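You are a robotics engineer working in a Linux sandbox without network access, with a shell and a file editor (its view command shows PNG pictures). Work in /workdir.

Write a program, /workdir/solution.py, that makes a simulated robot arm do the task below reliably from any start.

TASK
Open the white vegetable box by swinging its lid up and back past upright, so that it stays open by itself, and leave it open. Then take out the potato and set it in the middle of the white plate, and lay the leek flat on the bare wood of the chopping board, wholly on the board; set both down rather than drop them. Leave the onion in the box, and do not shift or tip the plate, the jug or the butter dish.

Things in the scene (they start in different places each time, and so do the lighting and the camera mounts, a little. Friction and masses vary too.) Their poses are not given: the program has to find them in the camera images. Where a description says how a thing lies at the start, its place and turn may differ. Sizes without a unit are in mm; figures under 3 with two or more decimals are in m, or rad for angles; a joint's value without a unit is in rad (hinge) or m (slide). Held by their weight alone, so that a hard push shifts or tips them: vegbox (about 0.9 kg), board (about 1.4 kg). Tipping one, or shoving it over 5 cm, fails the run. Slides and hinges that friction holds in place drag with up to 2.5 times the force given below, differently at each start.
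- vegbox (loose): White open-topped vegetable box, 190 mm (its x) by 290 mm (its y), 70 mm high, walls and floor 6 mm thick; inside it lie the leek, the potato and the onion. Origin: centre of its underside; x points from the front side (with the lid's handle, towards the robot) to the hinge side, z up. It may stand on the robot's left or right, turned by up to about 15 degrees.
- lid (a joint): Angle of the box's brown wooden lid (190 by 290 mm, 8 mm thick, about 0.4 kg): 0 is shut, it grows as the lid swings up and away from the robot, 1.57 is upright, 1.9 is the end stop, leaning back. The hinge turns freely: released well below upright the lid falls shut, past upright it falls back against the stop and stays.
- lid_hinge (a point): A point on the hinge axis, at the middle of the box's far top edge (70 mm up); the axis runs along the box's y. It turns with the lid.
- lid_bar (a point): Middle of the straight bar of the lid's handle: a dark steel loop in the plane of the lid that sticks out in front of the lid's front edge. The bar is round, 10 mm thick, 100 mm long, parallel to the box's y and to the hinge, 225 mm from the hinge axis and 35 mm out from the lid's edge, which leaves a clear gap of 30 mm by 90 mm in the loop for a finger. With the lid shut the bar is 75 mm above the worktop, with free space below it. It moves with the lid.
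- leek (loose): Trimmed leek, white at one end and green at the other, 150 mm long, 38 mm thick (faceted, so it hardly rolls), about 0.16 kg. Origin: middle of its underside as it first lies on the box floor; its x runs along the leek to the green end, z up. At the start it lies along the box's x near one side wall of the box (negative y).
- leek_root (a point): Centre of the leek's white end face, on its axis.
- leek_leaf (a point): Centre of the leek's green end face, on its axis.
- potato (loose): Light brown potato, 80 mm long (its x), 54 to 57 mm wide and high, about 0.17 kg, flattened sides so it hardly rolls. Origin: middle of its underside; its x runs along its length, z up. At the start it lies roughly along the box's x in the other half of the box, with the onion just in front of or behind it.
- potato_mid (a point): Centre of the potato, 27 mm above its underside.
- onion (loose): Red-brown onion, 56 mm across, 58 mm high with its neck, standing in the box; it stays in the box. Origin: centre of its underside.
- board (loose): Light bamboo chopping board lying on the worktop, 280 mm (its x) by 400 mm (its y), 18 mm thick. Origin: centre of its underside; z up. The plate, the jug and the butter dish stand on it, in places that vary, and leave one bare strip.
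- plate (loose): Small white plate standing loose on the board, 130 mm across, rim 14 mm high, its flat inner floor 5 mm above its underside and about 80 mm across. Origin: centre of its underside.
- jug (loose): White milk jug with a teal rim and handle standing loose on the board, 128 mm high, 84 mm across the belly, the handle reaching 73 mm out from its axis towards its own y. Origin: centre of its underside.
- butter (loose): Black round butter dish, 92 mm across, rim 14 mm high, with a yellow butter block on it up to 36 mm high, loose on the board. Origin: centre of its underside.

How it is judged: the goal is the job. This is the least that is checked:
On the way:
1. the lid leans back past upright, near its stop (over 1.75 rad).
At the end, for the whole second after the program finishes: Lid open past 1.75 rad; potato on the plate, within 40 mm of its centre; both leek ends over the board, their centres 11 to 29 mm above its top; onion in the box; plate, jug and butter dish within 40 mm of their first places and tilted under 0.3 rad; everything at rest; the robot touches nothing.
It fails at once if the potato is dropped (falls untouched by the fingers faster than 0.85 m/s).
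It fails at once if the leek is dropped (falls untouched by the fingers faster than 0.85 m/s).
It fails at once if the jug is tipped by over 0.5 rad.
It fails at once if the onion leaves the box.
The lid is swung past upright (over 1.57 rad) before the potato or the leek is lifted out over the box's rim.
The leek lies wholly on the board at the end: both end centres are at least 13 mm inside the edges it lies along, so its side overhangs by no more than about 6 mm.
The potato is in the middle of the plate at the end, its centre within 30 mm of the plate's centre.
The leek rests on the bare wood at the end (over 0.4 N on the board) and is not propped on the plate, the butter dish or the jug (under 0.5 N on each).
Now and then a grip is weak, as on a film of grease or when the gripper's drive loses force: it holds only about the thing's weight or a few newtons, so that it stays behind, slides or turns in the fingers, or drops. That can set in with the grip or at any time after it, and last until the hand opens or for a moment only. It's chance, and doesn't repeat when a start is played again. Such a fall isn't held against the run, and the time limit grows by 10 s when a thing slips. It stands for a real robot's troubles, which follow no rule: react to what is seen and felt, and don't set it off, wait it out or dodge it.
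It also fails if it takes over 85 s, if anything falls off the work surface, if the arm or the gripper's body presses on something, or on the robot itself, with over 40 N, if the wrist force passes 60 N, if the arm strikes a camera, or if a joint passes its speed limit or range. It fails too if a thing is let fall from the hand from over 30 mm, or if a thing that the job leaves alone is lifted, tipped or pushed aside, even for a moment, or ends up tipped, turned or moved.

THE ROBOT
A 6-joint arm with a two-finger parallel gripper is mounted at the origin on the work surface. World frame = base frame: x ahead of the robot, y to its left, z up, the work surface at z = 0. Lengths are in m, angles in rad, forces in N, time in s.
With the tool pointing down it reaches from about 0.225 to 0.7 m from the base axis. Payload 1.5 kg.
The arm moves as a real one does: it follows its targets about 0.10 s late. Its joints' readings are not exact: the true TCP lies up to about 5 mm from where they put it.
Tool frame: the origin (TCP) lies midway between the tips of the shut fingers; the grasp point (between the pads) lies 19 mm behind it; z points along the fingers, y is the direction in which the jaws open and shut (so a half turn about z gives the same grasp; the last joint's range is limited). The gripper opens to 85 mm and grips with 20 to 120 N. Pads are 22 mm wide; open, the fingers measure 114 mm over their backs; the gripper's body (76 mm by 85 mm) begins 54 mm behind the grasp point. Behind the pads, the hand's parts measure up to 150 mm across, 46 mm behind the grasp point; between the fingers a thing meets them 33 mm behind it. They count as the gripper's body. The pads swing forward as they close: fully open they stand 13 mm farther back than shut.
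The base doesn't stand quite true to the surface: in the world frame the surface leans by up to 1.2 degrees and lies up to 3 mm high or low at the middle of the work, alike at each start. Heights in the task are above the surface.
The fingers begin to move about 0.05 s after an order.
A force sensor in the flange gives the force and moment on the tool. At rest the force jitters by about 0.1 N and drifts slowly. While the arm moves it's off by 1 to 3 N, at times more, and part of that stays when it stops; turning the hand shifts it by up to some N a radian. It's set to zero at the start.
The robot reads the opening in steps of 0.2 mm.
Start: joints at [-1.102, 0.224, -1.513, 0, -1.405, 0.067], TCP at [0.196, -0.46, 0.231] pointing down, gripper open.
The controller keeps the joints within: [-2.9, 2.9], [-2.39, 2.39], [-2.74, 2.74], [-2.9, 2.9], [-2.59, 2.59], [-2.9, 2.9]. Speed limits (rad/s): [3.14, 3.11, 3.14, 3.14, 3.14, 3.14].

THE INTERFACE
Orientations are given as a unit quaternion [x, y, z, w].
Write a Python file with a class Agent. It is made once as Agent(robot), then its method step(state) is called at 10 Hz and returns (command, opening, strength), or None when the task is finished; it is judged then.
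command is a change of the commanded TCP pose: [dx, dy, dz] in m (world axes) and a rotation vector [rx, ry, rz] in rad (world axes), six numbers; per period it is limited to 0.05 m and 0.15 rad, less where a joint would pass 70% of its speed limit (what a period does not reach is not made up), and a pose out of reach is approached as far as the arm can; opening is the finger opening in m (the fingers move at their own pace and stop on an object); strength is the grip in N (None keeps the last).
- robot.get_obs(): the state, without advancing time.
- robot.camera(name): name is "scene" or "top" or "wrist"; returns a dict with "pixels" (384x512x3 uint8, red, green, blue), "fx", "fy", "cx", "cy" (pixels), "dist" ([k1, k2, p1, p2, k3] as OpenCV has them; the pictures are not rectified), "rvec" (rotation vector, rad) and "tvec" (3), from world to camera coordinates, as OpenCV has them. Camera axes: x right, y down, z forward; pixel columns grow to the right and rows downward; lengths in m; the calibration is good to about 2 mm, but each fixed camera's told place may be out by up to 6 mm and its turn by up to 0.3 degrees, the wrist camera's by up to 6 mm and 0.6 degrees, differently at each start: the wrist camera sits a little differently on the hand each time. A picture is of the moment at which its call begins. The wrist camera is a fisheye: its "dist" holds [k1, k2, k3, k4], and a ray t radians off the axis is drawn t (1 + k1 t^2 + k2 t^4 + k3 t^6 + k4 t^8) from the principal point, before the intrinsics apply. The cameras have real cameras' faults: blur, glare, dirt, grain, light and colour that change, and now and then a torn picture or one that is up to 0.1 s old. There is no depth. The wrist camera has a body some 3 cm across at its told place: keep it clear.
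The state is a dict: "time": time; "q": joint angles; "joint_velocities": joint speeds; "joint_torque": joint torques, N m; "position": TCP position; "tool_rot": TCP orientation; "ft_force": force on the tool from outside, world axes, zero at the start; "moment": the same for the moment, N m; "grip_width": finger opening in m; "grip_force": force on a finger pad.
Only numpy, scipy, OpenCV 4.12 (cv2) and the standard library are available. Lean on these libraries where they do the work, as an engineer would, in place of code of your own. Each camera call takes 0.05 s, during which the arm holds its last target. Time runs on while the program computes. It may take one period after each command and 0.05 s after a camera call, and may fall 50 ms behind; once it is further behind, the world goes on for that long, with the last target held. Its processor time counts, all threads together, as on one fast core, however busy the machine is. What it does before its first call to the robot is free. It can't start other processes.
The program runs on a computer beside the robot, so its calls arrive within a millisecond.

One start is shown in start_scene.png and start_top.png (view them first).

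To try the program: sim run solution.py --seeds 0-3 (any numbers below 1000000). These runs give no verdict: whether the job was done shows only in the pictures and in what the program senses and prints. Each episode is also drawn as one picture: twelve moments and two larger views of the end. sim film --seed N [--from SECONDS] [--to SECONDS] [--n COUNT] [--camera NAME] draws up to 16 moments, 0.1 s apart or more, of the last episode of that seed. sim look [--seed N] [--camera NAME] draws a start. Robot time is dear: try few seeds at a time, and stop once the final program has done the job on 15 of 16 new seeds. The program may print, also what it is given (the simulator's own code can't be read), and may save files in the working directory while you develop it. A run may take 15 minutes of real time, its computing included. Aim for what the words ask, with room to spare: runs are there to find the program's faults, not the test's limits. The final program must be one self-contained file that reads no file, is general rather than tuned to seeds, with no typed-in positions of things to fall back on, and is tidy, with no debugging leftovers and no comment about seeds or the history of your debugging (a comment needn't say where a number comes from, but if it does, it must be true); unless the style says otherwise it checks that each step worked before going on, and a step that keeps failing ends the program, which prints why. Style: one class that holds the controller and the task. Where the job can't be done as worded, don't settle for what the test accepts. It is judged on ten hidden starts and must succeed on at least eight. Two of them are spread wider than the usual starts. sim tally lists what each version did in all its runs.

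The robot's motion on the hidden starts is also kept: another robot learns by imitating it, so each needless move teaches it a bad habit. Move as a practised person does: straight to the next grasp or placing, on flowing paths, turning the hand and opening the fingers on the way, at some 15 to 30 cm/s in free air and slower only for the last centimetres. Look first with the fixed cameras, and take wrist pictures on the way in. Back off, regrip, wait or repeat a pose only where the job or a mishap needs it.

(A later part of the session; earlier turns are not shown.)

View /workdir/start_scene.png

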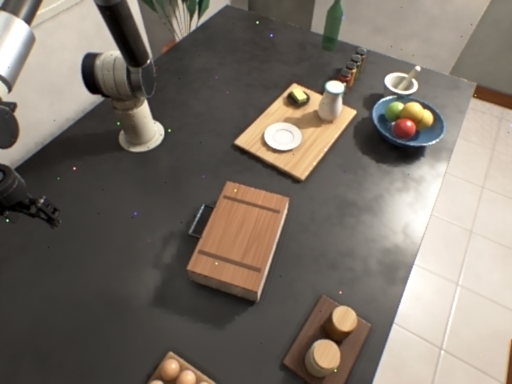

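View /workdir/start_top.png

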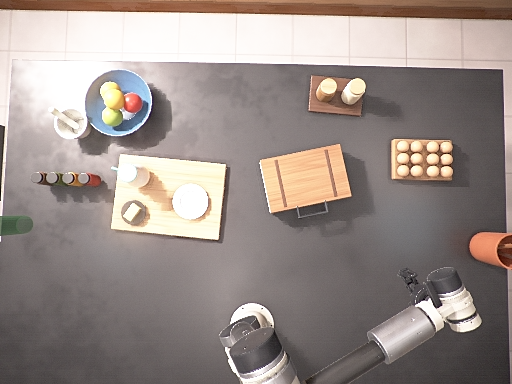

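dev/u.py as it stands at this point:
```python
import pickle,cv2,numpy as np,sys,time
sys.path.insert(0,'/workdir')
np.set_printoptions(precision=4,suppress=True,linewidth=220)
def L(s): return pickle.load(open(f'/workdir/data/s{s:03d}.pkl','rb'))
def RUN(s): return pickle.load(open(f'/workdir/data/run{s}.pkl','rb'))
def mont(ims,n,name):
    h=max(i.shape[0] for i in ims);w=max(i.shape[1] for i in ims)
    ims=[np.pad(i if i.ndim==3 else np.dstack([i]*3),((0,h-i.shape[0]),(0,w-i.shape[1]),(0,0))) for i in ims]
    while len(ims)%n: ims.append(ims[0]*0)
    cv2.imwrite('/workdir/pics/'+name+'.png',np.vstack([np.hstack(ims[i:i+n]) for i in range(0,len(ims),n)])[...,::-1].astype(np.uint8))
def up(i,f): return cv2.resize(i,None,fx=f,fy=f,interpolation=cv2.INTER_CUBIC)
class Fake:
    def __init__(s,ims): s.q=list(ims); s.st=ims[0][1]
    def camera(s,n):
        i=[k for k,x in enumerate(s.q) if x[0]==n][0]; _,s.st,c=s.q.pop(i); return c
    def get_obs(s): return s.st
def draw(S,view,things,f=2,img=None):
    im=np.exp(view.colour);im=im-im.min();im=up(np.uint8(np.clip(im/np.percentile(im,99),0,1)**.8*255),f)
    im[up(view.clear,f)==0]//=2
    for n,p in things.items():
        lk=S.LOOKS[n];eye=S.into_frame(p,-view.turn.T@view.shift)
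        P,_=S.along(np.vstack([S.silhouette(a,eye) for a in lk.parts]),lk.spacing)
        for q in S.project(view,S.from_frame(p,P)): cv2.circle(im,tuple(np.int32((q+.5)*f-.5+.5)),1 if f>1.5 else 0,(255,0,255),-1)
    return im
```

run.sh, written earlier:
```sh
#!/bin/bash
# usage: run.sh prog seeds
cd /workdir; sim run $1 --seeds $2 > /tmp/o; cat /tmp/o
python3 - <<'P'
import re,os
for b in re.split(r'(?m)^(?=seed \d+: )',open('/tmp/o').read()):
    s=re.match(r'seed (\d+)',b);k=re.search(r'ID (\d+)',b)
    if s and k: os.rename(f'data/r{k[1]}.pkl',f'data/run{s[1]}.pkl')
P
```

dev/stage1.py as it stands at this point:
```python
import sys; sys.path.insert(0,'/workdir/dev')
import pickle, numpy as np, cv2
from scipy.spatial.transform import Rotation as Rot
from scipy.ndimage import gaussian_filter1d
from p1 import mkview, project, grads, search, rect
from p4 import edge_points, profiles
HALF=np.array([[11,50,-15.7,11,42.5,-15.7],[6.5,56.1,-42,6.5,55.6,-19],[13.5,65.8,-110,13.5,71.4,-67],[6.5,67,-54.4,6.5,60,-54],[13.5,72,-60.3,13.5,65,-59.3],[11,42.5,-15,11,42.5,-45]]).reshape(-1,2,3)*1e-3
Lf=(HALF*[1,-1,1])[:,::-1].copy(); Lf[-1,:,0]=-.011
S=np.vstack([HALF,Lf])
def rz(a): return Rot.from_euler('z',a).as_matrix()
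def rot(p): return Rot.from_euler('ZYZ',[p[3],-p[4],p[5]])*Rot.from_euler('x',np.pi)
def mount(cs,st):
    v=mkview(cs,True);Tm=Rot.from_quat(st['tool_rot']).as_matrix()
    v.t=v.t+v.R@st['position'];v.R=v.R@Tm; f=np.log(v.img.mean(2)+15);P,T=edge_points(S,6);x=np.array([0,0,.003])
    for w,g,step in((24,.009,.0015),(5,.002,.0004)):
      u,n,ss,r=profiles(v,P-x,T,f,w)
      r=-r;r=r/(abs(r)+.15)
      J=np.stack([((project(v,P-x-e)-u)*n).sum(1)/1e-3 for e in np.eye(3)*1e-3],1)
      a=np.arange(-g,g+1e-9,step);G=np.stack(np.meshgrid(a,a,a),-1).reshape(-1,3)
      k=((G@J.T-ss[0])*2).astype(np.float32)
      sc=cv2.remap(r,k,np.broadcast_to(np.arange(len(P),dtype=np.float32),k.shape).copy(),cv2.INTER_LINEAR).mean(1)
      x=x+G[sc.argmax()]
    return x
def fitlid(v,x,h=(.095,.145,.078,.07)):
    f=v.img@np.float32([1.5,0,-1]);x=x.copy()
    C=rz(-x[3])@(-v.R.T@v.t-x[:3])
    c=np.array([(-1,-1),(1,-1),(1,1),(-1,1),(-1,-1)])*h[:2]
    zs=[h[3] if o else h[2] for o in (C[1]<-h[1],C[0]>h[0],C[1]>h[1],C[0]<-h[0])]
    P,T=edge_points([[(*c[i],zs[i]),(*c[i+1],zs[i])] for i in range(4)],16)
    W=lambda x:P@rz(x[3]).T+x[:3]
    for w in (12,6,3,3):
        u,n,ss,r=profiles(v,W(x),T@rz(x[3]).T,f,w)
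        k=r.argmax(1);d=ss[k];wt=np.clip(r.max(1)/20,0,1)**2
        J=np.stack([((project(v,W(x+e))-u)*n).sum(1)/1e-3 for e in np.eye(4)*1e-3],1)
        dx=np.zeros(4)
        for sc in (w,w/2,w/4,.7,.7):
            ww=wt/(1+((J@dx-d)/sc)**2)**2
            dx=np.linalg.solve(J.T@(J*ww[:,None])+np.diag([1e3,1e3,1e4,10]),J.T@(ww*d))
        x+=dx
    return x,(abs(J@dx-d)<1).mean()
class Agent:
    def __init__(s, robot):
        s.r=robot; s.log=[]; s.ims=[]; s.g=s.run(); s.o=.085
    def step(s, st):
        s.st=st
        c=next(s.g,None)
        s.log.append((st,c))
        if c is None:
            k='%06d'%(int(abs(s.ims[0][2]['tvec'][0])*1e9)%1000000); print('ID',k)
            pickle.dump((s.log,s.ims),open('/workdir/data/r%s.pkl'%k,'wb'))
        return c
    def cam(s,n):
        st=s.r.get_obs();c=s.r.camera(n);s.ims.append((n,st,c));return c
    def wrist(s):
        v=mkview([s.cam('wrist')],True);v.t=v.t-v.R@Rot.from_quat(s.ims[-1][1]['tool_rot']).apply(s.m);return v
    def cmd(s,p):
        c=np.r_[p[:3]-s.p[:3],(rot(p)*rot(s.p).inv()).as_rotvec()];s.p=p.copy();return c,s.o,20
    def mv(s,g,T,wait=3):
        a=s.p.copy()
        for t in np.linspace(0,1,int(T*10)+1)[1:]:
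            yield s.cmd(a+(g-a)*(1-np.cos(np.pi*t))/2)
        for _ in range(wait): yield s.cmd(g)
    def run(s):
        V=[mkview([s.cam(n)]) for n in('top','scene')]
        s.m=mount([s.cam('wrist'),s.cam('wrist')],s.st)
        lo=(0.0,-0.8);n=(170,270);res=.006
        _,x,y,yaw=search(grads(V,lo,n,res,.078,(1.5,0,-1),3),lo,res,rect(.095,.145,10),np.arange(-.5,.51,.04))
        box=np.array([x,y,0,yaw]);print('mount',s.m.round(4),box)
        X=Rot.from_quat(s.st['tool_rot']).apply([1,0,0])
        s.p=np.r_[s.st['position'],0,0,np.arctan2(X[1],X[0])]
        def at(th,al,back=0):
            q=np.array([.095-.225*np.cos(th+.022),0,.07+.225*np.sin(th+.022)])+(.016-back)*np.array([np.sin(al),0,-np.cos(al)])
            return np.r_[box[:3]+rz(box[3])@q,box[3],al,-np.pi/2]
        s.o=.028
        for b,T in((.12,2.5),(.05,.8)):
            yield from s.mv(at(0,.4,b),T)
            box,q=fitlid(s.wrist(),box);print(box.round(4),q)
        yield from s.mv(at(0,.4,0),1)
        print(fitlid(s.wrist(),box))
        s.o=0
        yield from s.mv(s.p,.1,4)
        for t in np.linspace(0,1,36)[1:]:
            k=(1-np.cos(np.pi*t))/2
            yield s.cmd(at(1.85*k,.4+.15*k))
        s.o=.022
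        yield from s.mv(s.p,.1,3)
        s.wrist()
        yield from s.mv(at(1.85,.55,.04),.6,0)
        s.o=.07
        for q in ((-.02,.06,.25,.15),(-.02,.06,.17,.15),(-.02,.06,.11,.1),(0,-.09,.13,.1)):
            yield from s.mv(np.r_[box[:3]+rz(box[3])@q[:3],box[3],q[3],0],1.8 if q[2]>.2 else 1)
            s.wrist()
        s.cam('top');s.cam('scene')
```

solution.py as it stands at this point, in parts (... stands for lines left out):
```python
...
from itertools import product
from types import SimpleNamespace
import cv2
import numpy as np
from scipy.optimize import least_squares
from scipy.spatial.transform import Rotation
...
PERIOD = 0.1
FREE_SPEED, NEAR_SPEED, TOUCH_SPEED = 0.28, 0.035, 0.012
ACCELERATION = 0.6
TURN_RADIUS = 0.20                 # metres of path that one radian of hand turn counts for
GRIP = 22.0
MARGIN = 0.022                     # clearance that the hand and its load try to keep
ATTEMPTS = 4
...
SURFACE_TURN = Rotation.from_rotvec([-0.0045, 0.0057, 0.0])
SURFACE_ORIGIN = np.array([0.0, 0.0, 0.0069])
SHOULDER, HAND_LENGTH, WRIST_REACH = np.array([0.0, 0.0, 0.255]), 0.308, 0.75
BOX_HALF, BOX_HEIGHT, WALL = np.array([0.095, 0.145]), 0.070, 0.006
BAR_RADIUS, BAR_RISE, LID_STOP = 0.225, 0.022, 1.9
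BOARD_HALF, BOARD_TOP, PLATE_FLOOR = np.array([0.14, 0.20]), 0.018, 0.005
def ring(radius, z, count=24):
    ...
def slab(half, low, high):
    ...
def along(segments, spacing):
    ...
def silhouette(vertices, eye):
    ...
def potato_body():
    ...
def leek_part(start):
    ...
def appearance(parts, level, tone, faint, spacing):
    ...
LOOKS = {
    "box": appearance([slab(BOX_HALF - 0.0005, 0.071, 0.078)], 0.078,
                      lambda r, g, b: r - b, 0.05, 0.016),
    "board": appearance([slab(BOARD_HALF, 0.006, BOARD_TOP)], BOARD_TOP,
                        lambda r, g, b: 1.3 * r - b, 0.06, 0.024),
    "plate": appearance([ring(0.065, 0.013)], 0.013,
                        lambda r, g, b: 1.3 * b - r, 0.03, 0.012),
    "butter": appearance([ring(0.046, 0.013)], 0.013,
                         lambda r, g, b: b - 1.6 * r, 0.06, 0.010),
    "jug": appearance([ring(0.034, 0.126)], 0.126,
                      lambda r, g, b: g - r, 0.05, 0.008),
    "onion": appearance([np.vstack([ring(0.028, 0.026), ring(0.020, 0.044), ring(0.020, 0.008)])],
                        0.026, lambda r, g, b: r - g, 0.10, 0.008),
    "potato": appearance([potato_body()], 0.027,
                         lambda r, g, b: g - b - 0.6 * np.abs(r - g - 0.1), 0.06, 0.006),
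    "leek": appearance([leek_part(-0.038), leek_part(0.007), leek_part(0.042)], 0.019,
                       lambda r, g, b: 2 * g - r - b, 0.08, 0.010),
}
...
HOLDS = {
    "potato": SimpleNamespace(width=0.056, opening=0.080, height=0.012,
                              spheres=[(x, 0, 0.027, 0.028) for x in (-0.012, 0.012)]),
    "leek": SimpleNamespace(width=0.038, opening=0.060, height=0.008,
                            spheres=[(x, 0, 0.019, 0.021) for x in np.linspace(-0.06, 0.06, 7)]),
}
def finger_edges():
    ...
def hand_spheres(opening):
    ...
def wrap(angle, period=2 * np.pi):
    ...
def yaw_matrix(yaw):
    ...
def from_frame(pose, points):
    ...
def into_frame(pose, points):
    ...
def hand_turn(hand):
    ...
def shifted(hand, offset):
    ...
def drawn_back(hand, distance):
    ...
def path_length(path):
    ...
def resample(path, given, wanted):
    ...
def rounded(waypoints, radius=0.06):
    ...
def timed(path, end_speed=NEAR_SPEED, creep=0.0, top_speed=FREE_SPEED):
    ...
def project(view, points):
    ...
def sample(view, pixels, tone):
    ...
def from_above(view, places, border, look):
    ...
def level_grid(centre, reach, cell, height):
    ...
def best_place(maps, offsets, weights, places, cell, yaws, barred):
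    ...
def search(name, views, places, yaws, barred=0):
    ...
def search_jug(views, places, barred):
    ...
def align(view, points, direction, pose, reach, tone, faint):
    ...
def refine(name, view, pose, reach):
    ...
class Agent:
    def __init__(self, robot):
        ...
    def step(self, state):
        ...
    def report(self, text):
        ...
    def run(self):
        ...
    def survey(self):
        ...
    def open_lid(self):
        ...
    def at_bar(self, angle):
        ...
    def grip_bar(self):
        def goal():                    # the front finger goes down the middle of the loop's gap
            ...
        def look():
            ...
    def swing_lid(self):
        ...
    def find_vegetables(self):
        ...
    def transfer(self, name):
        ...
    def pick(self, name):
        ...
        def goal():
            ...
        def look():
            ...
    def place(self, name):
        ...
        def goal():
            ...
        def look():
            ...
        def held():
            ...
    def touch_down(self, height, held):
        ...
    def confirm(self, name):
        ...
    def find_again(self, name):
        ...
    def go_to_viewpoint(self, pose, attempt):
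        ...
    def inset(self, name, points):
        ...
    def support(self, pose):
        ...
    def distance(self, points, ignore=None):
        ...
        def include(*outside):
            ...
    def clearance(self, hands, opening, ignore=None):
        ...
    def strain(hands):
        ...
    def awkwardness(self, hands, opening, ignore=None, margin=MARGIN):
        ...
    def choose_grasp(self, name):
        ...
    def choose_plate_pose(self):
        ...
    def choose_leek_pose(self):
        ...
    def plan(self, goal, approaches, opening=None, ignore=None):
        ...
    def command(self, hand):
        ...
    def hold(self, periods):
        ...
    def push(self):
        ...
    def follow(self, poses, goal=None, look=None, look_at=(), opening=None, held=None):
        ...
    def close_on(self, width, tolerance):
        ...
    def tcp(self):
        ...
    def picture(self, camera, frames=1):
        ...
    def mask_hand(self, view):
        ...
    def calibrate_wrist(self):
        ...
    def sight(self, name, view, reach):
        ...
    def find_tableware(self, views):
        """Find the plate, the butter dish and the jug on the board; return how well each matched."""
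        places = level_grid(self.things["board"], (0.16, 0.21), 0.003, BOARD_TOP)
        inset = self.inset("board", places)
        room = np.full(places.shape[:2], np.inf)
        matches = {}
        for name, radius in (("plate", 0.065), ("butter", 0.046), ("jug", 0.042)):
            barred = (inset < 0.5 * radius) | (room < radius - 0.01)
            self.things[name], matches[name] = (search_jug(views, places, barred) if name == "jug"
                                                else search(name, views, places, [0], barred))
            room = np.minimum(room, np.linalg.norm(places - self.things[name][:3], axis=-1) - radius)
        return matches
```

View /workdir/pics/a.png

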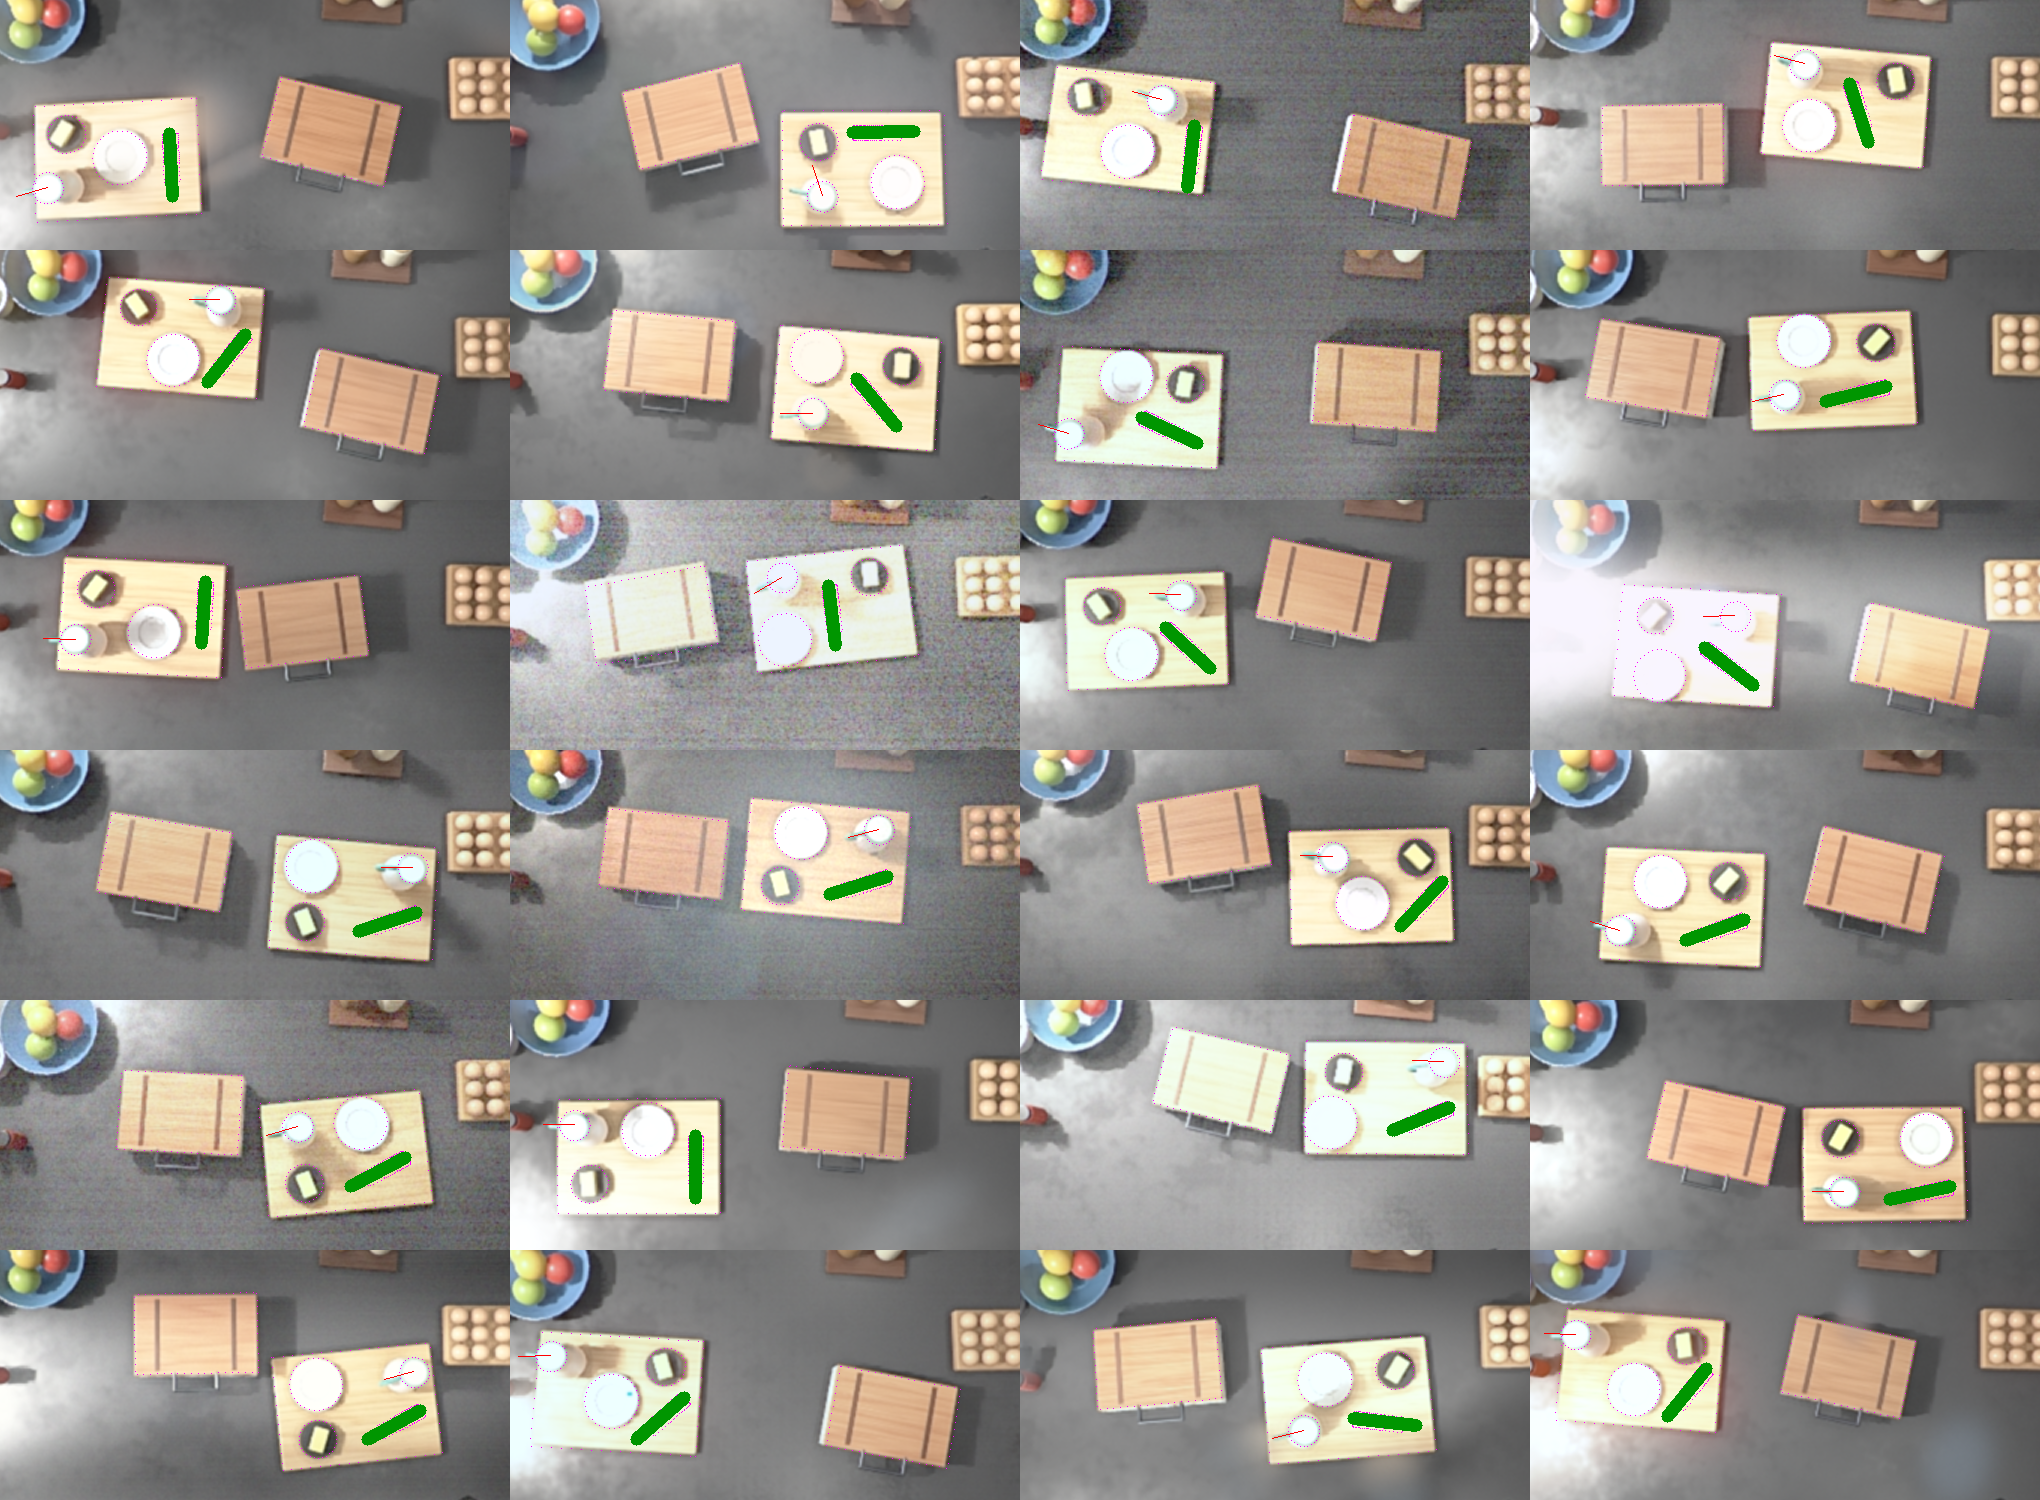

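```bash
cd /workdir; python3 - <<'E'
s=open('solution.py').read()
s=s.replace('''- radius)
        return matches
''','''- radius)
        # Only from above does the handle show in its true direction.
        self.things["jug"][3] = search_jug(views[:1], level_grid(self.things["jug"], 0.009, 0.003, BOARD_TOP), 0)[0][3]
        return matches
''')
open('solution.py','w').write(s)
E
cat > dev/wrap.py <<'E'

import pickle as _pk, time as _tm, copy as _cp, traceback as _tb
_Base=Agent;_refine=refine;_search=search;_LOG=[]
def refine(name,view,pose,reach):
    r=_refine(name,view,pose,reach);_LOG.append(('refine',name,view.k,pose.copy(),r[0].copy(),r[1],reach));return r
def search(name,views,places,yaws,barred=0):
    r=_search(name,views,places,yaws,barred);_LOG.append(('search',name,views[0].k,None,r[0].copy(),r[1],None));return r
class _Rob:
    def __init__(s,r,a): s.r=r;s.a=a
    def camera(s,n):
        c=s.r.camera(n);s.a.ims.append((n,s.a.state,c,s.a.load.copy()));return c
    def get_obs(s): return s.r.get_obs()
class Agent(_Base):
    def __init__(s,r):
        s.ims=[];s.log=[];super().__init__(_Rob(r,s))
    def picture(s,c,frames=1):
        v=super().picture(c,frames);v.k=len(s.ims)-1;return v
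    def step(s,st):
        t=_tm.process_time()
        try: c=super().step(st)
        except Exception: print(_tb.format_exc());c=None
        s.log.append((st,c,s.hand.copy(),_tm.process_time()-t))
        if c is None:
            k='%06d'%(int(abs([i for i in s.ims if i[0]=='top'][0][2]['tvec'][0])*1e9)%1000000); print('ID',k)
            s.robot.camera('top');s.robot.camera('scene')
            _pk.dump((s.log,s.ims,_LOG,s.things,s.mount),open('/workdir/data/r%s.pkl'%k,'wb'))
        return c
E
cat > dev/go.sh <<'E'
#!/bin/bash
cd /workdir; cat solution.py dev/wrap.py $2 > dev/logged.py; dev/run.sh dev/logged.py $1 | grep -v -e '^ *ID' -e printed: | sed 's/(forces smoothed.*limit)//'
E
chmod +x dev/go.sh; dev/go.sh 1-3
```

```text
seed 1: ran (26.4 s)
  peaks : {'wrist_N': 13.66, 'joint_speed': 0.4}
    6.7 s: the lid is open
    16.1 s: the potato is in place
    24.8 s: the leek is in place
    25.0 s: done
seed 2: ran (26.0 s)
  peaks : {'wrist_N': 15.2, 'joint_speed': 0.32}
    5.2 s: the lid is open
    14.4 s: the potato is in place
    24.4 s: the leek is in place
    24.6 s: done
seed 3: ran (25.4 s)
  peaks : {'wrist_N': 17.49, 'joint_speed': 0.39}
    7.2 s: the lid is open
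    15.4 s: the potato is in place
    23.8 s: the leek is in place
    24.0 s: done
seed 1 drawn, picture: /workdir/pics/film_36_1.png
seed 2 drawn, picture: /workdir/pics/film_36_2.png
seed 3 drawn, picture: /workdir/pics/film_36_3.png
3 run
```

View /workdir/pics/film_36_2.png

```bash
cd /workdir/dev; cat > an.py <<'E'
from u import *
import solution as S
def views(s):
    log,ims,LG,things,mount=RUN(s)
    a=S.Agent(Fake([i[:3] for i in ims]*1));a.state=log[0][0];a.calibrate_wrist()
    def view(k):
        a.robot=Fake([ims[k][:3]]);a.state=ims[k][1];a.load=ims[k][3];return a.picture(ims[k][0])
    return log,ims,LG,things,view,a
def plot(log,name):
    W,H=1900,170;T=np.array([l[0]['time'] for l in log]);P=np.array([l[0]['position'] for l in log])
    v=np.r_[0,np.linalg.norm(np.diff(P,axis=0),axis=1)/np.diff(T)]
    F=np.array([l[0]['ft_force'] for l in log]);Q=np.array([l[0]['q'] for l in log])
    rows=[(v[:,None],0,.35,'speed'),(P[:,2:],0,.35,'z'),(F,-12,20,'F'),(np.array([[l[0]['grip_width'],l[0]['grip_force']/400] for l in log]),0,.09,'grip'),(Q,-2.9,2.9,'q')]
    o=[]
    for d,lo,hi,n in rows:
        im=np.full((H,W,3),255,np.uint8);X=T/T[-1]*(W-1)
        for t in range(int(T[-1])+1): x=int(t/T[-1]*(W-1));cv2.line(im,(x,0),(x,H),(225,225,225));cv2.putText(im,str(t),(x,H-3),0,.35,(0,0,0))
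        for c,col in zip(d.T,[(255,0,0),(0,160,0),(0,0,255),(200,150,0),(200,0,200),(0,180,180)]): cv2.polylines(im,[np.int32(np.c_[X,H-1-(c-lo)/(hi-lo)*(H-1)])],False,col,1,cv2.LINE_AA)
        cv2.putText(im,f'{n} {lo}..{hi}',(2,12),0,.45,(0,0,0));im[-1]=0;o.append(im)
    return np.vstack(o)
if __name__=='__main__':
  o=[];pl=[]
  for s in sys.argv[1:]:
    log,ims,LG,things,view,a=views(s);print('seed',s,'mount',a.mount,'cpu',[(round(l[0]['time'],1),round(l[3],2)) for l in log if l[3]>.06])
    by={}
    for kind,n,k,p0,p,q,_ in LG:
        if ims[k][0]!='wrist': continue
        print(' ',kind,n,'t=%.1f'%ims[k][1]['time'],p,'' if p0 is None else ((p-p0)*[1e3,1e3,1e3,100]).round(1),round(q,2))
        if kind=='refine': by.setdefault(k,{})[n]=p
    for k in range(len(ims)):
        if ims[k][0]=='wrist' and k>0: o.append(draw(S,view(k),by.get(k,{}),1.6)[60:520,160:660])
    pl.append(plot(log,s))
  mont(o,4,'a');mont(pl,1,'b')
E
python3 an.py 2 3; python3 an.py 1 2 >/dev/null;  cp ../pics/b.png ../pics/c.png; python3 an.py 2 >/dev/null
```

View /workdir/pics/a.png

View /workdir/pics/c.png

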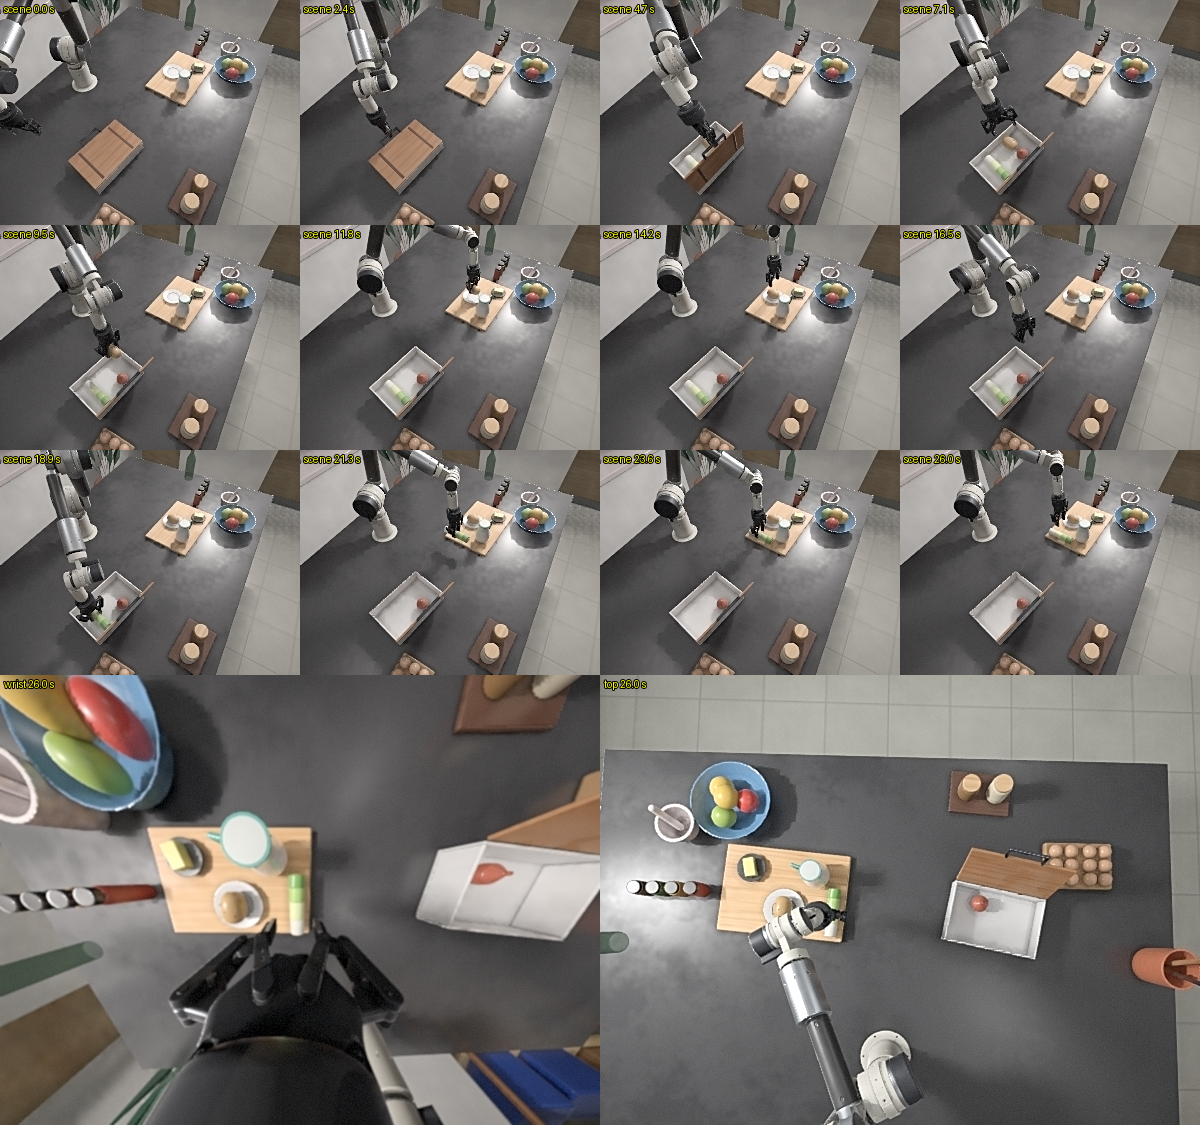

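```text
seed 2 mount [0.0037 0.0003 0.0014] cpu [(0.0, 0.17), (18.6, 0.11)]
  refine box t=1.2 [ 0.4371 -0.3288 -0.0044 -0.209 ] [-0.2  4.2 -4.4 -0.2] 0.98
  refine box t=1.5 [ 0.4371 -0.3287 -0.0043 -0.209 ] [ 0.6 -0.  -4.3  0. ] 0.95
  search onion t=5.2 [ 0.4914 -0.2886  0.006  -0.209 ]  0.52
  refine onion t=5.2 [ 0.4913 -0.2895  0.006  -0.209 ] [-0.1 -0.9  0.   0. ] 0.73
  search potato t=5.2 [ 0.4074 -0.2706  0.006  -0.209 ]  0.54
  refine potato t=5.2 [ 0.4096 -0.2742  0.006  -0.1341] [ 2.1 -3.6  0.   7.5] 1.0
  search leek t=5.2 [ 0.4284 -0.3996  0.006  -0.209 ]  0.53
  refine leek t=5.2 [ 0.4281 -0.4012  0.006  -0.2131] [-0.3 -1.6  0.  -0.4] 0.76
  refine potato t=7.2 [ 0.4082 -0.2762  0.0051 -0.099 ] [-1.4 -2.  -0.9  3.5] 1.0
  refine potato t=7.5 [ 0.4078 -0.2763  0.0043 -0.0876] [-0.2 -0.2 -1.7  1.1] 0.98
  refine plate t=11.5 [0.4595 0.3318 0.017  0.    ] [-6.  -4.5 -1.   0. ] 1.0
  refine leek t=17.2 [ 0.427  -0.406  -0.0045 -0.2165] [ -1.2  -4.8 -10.5  -0.3] 0.9
  refine leek t=17.6 [ 0.4275 -0.4045 -0.0025 -0.2199] [ 1.5  1.3 -8.5 -0.3] 0.84
  refine board t=21.4 [ 0.5134  0.3379 -0.0055 -0.0867] [-4.1 -1.4 -5.5  0. ] 0.78
seed 3 mount [-0.0009  0.0005  0.0047] cpu [(0.0, 0.17), (7.2, 0.08), (18.0, 0.12)]
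  refine box t=3.1 [ 0.4551  0.2938 -0.0025  0.0431] [-1.   5.4 -2.5  1.5] 1.0
  refine box t=3.5 [ 0.4545  0.2943 -0.0018  0.0438] [-0.3  0.5 -1.8  0.1] 0.97
  search onion t=7.2 [0.4192 0.3553 0.006  0.0438]  0.68
  refine onion t=7.2 [0.4194 0.3528 0.006  0.0438] [ 0.3 -2.5  0.   0. ] 0.97
  search potato t=7.2 [0.5002 0.3613 0.006  0.0438]  0.67
  refine potato t=7.2 [0.5019 0.3578 0.006  0.0074] [ 1.7 -3.5  0.  -3.6] 1.0
  search leek t=7.2 [0.4582 0.2203 0.006  0.0438]  0.71
  refine leek t=7.2 [0.4588 0.219  0.006  0.0175] [ 0.6 -1.3  0.  -2.6] 0.78
  refine potato t=8.9 [ 0.4984  0.3612 -0.0002 -0.0102] [-3.4  3.4 -6.2 -1.8] 1.0
  refine potato t=9.2 [ 0.4983  0.3603 -0.0007 -0.0292] [ 1.9 -0.9 -6.7 -1.9] 1.0
  refine plate t=12.4 [ 0.5117 -0.0516  0.0146  0.    ] [-0.3  2.7 -3.4  0. ] 0.96
  refine leek t=16.6 [ 0.456   0.2212 -0.0052  0.0315] [ -2.8   2.2 -11.2   1.4] 0.95
  refine leek t=16.9 [ 0.4561  0.2198 -0.0047  0.025 ] [  1.6  -1.4 -10.7  -0.6] 0.92
  refine board t=20.8 [ 0.5656 -0.1389 -0.0032 -0.0665] [-1.5  8.4 -3.2  0. ] 0.89
```

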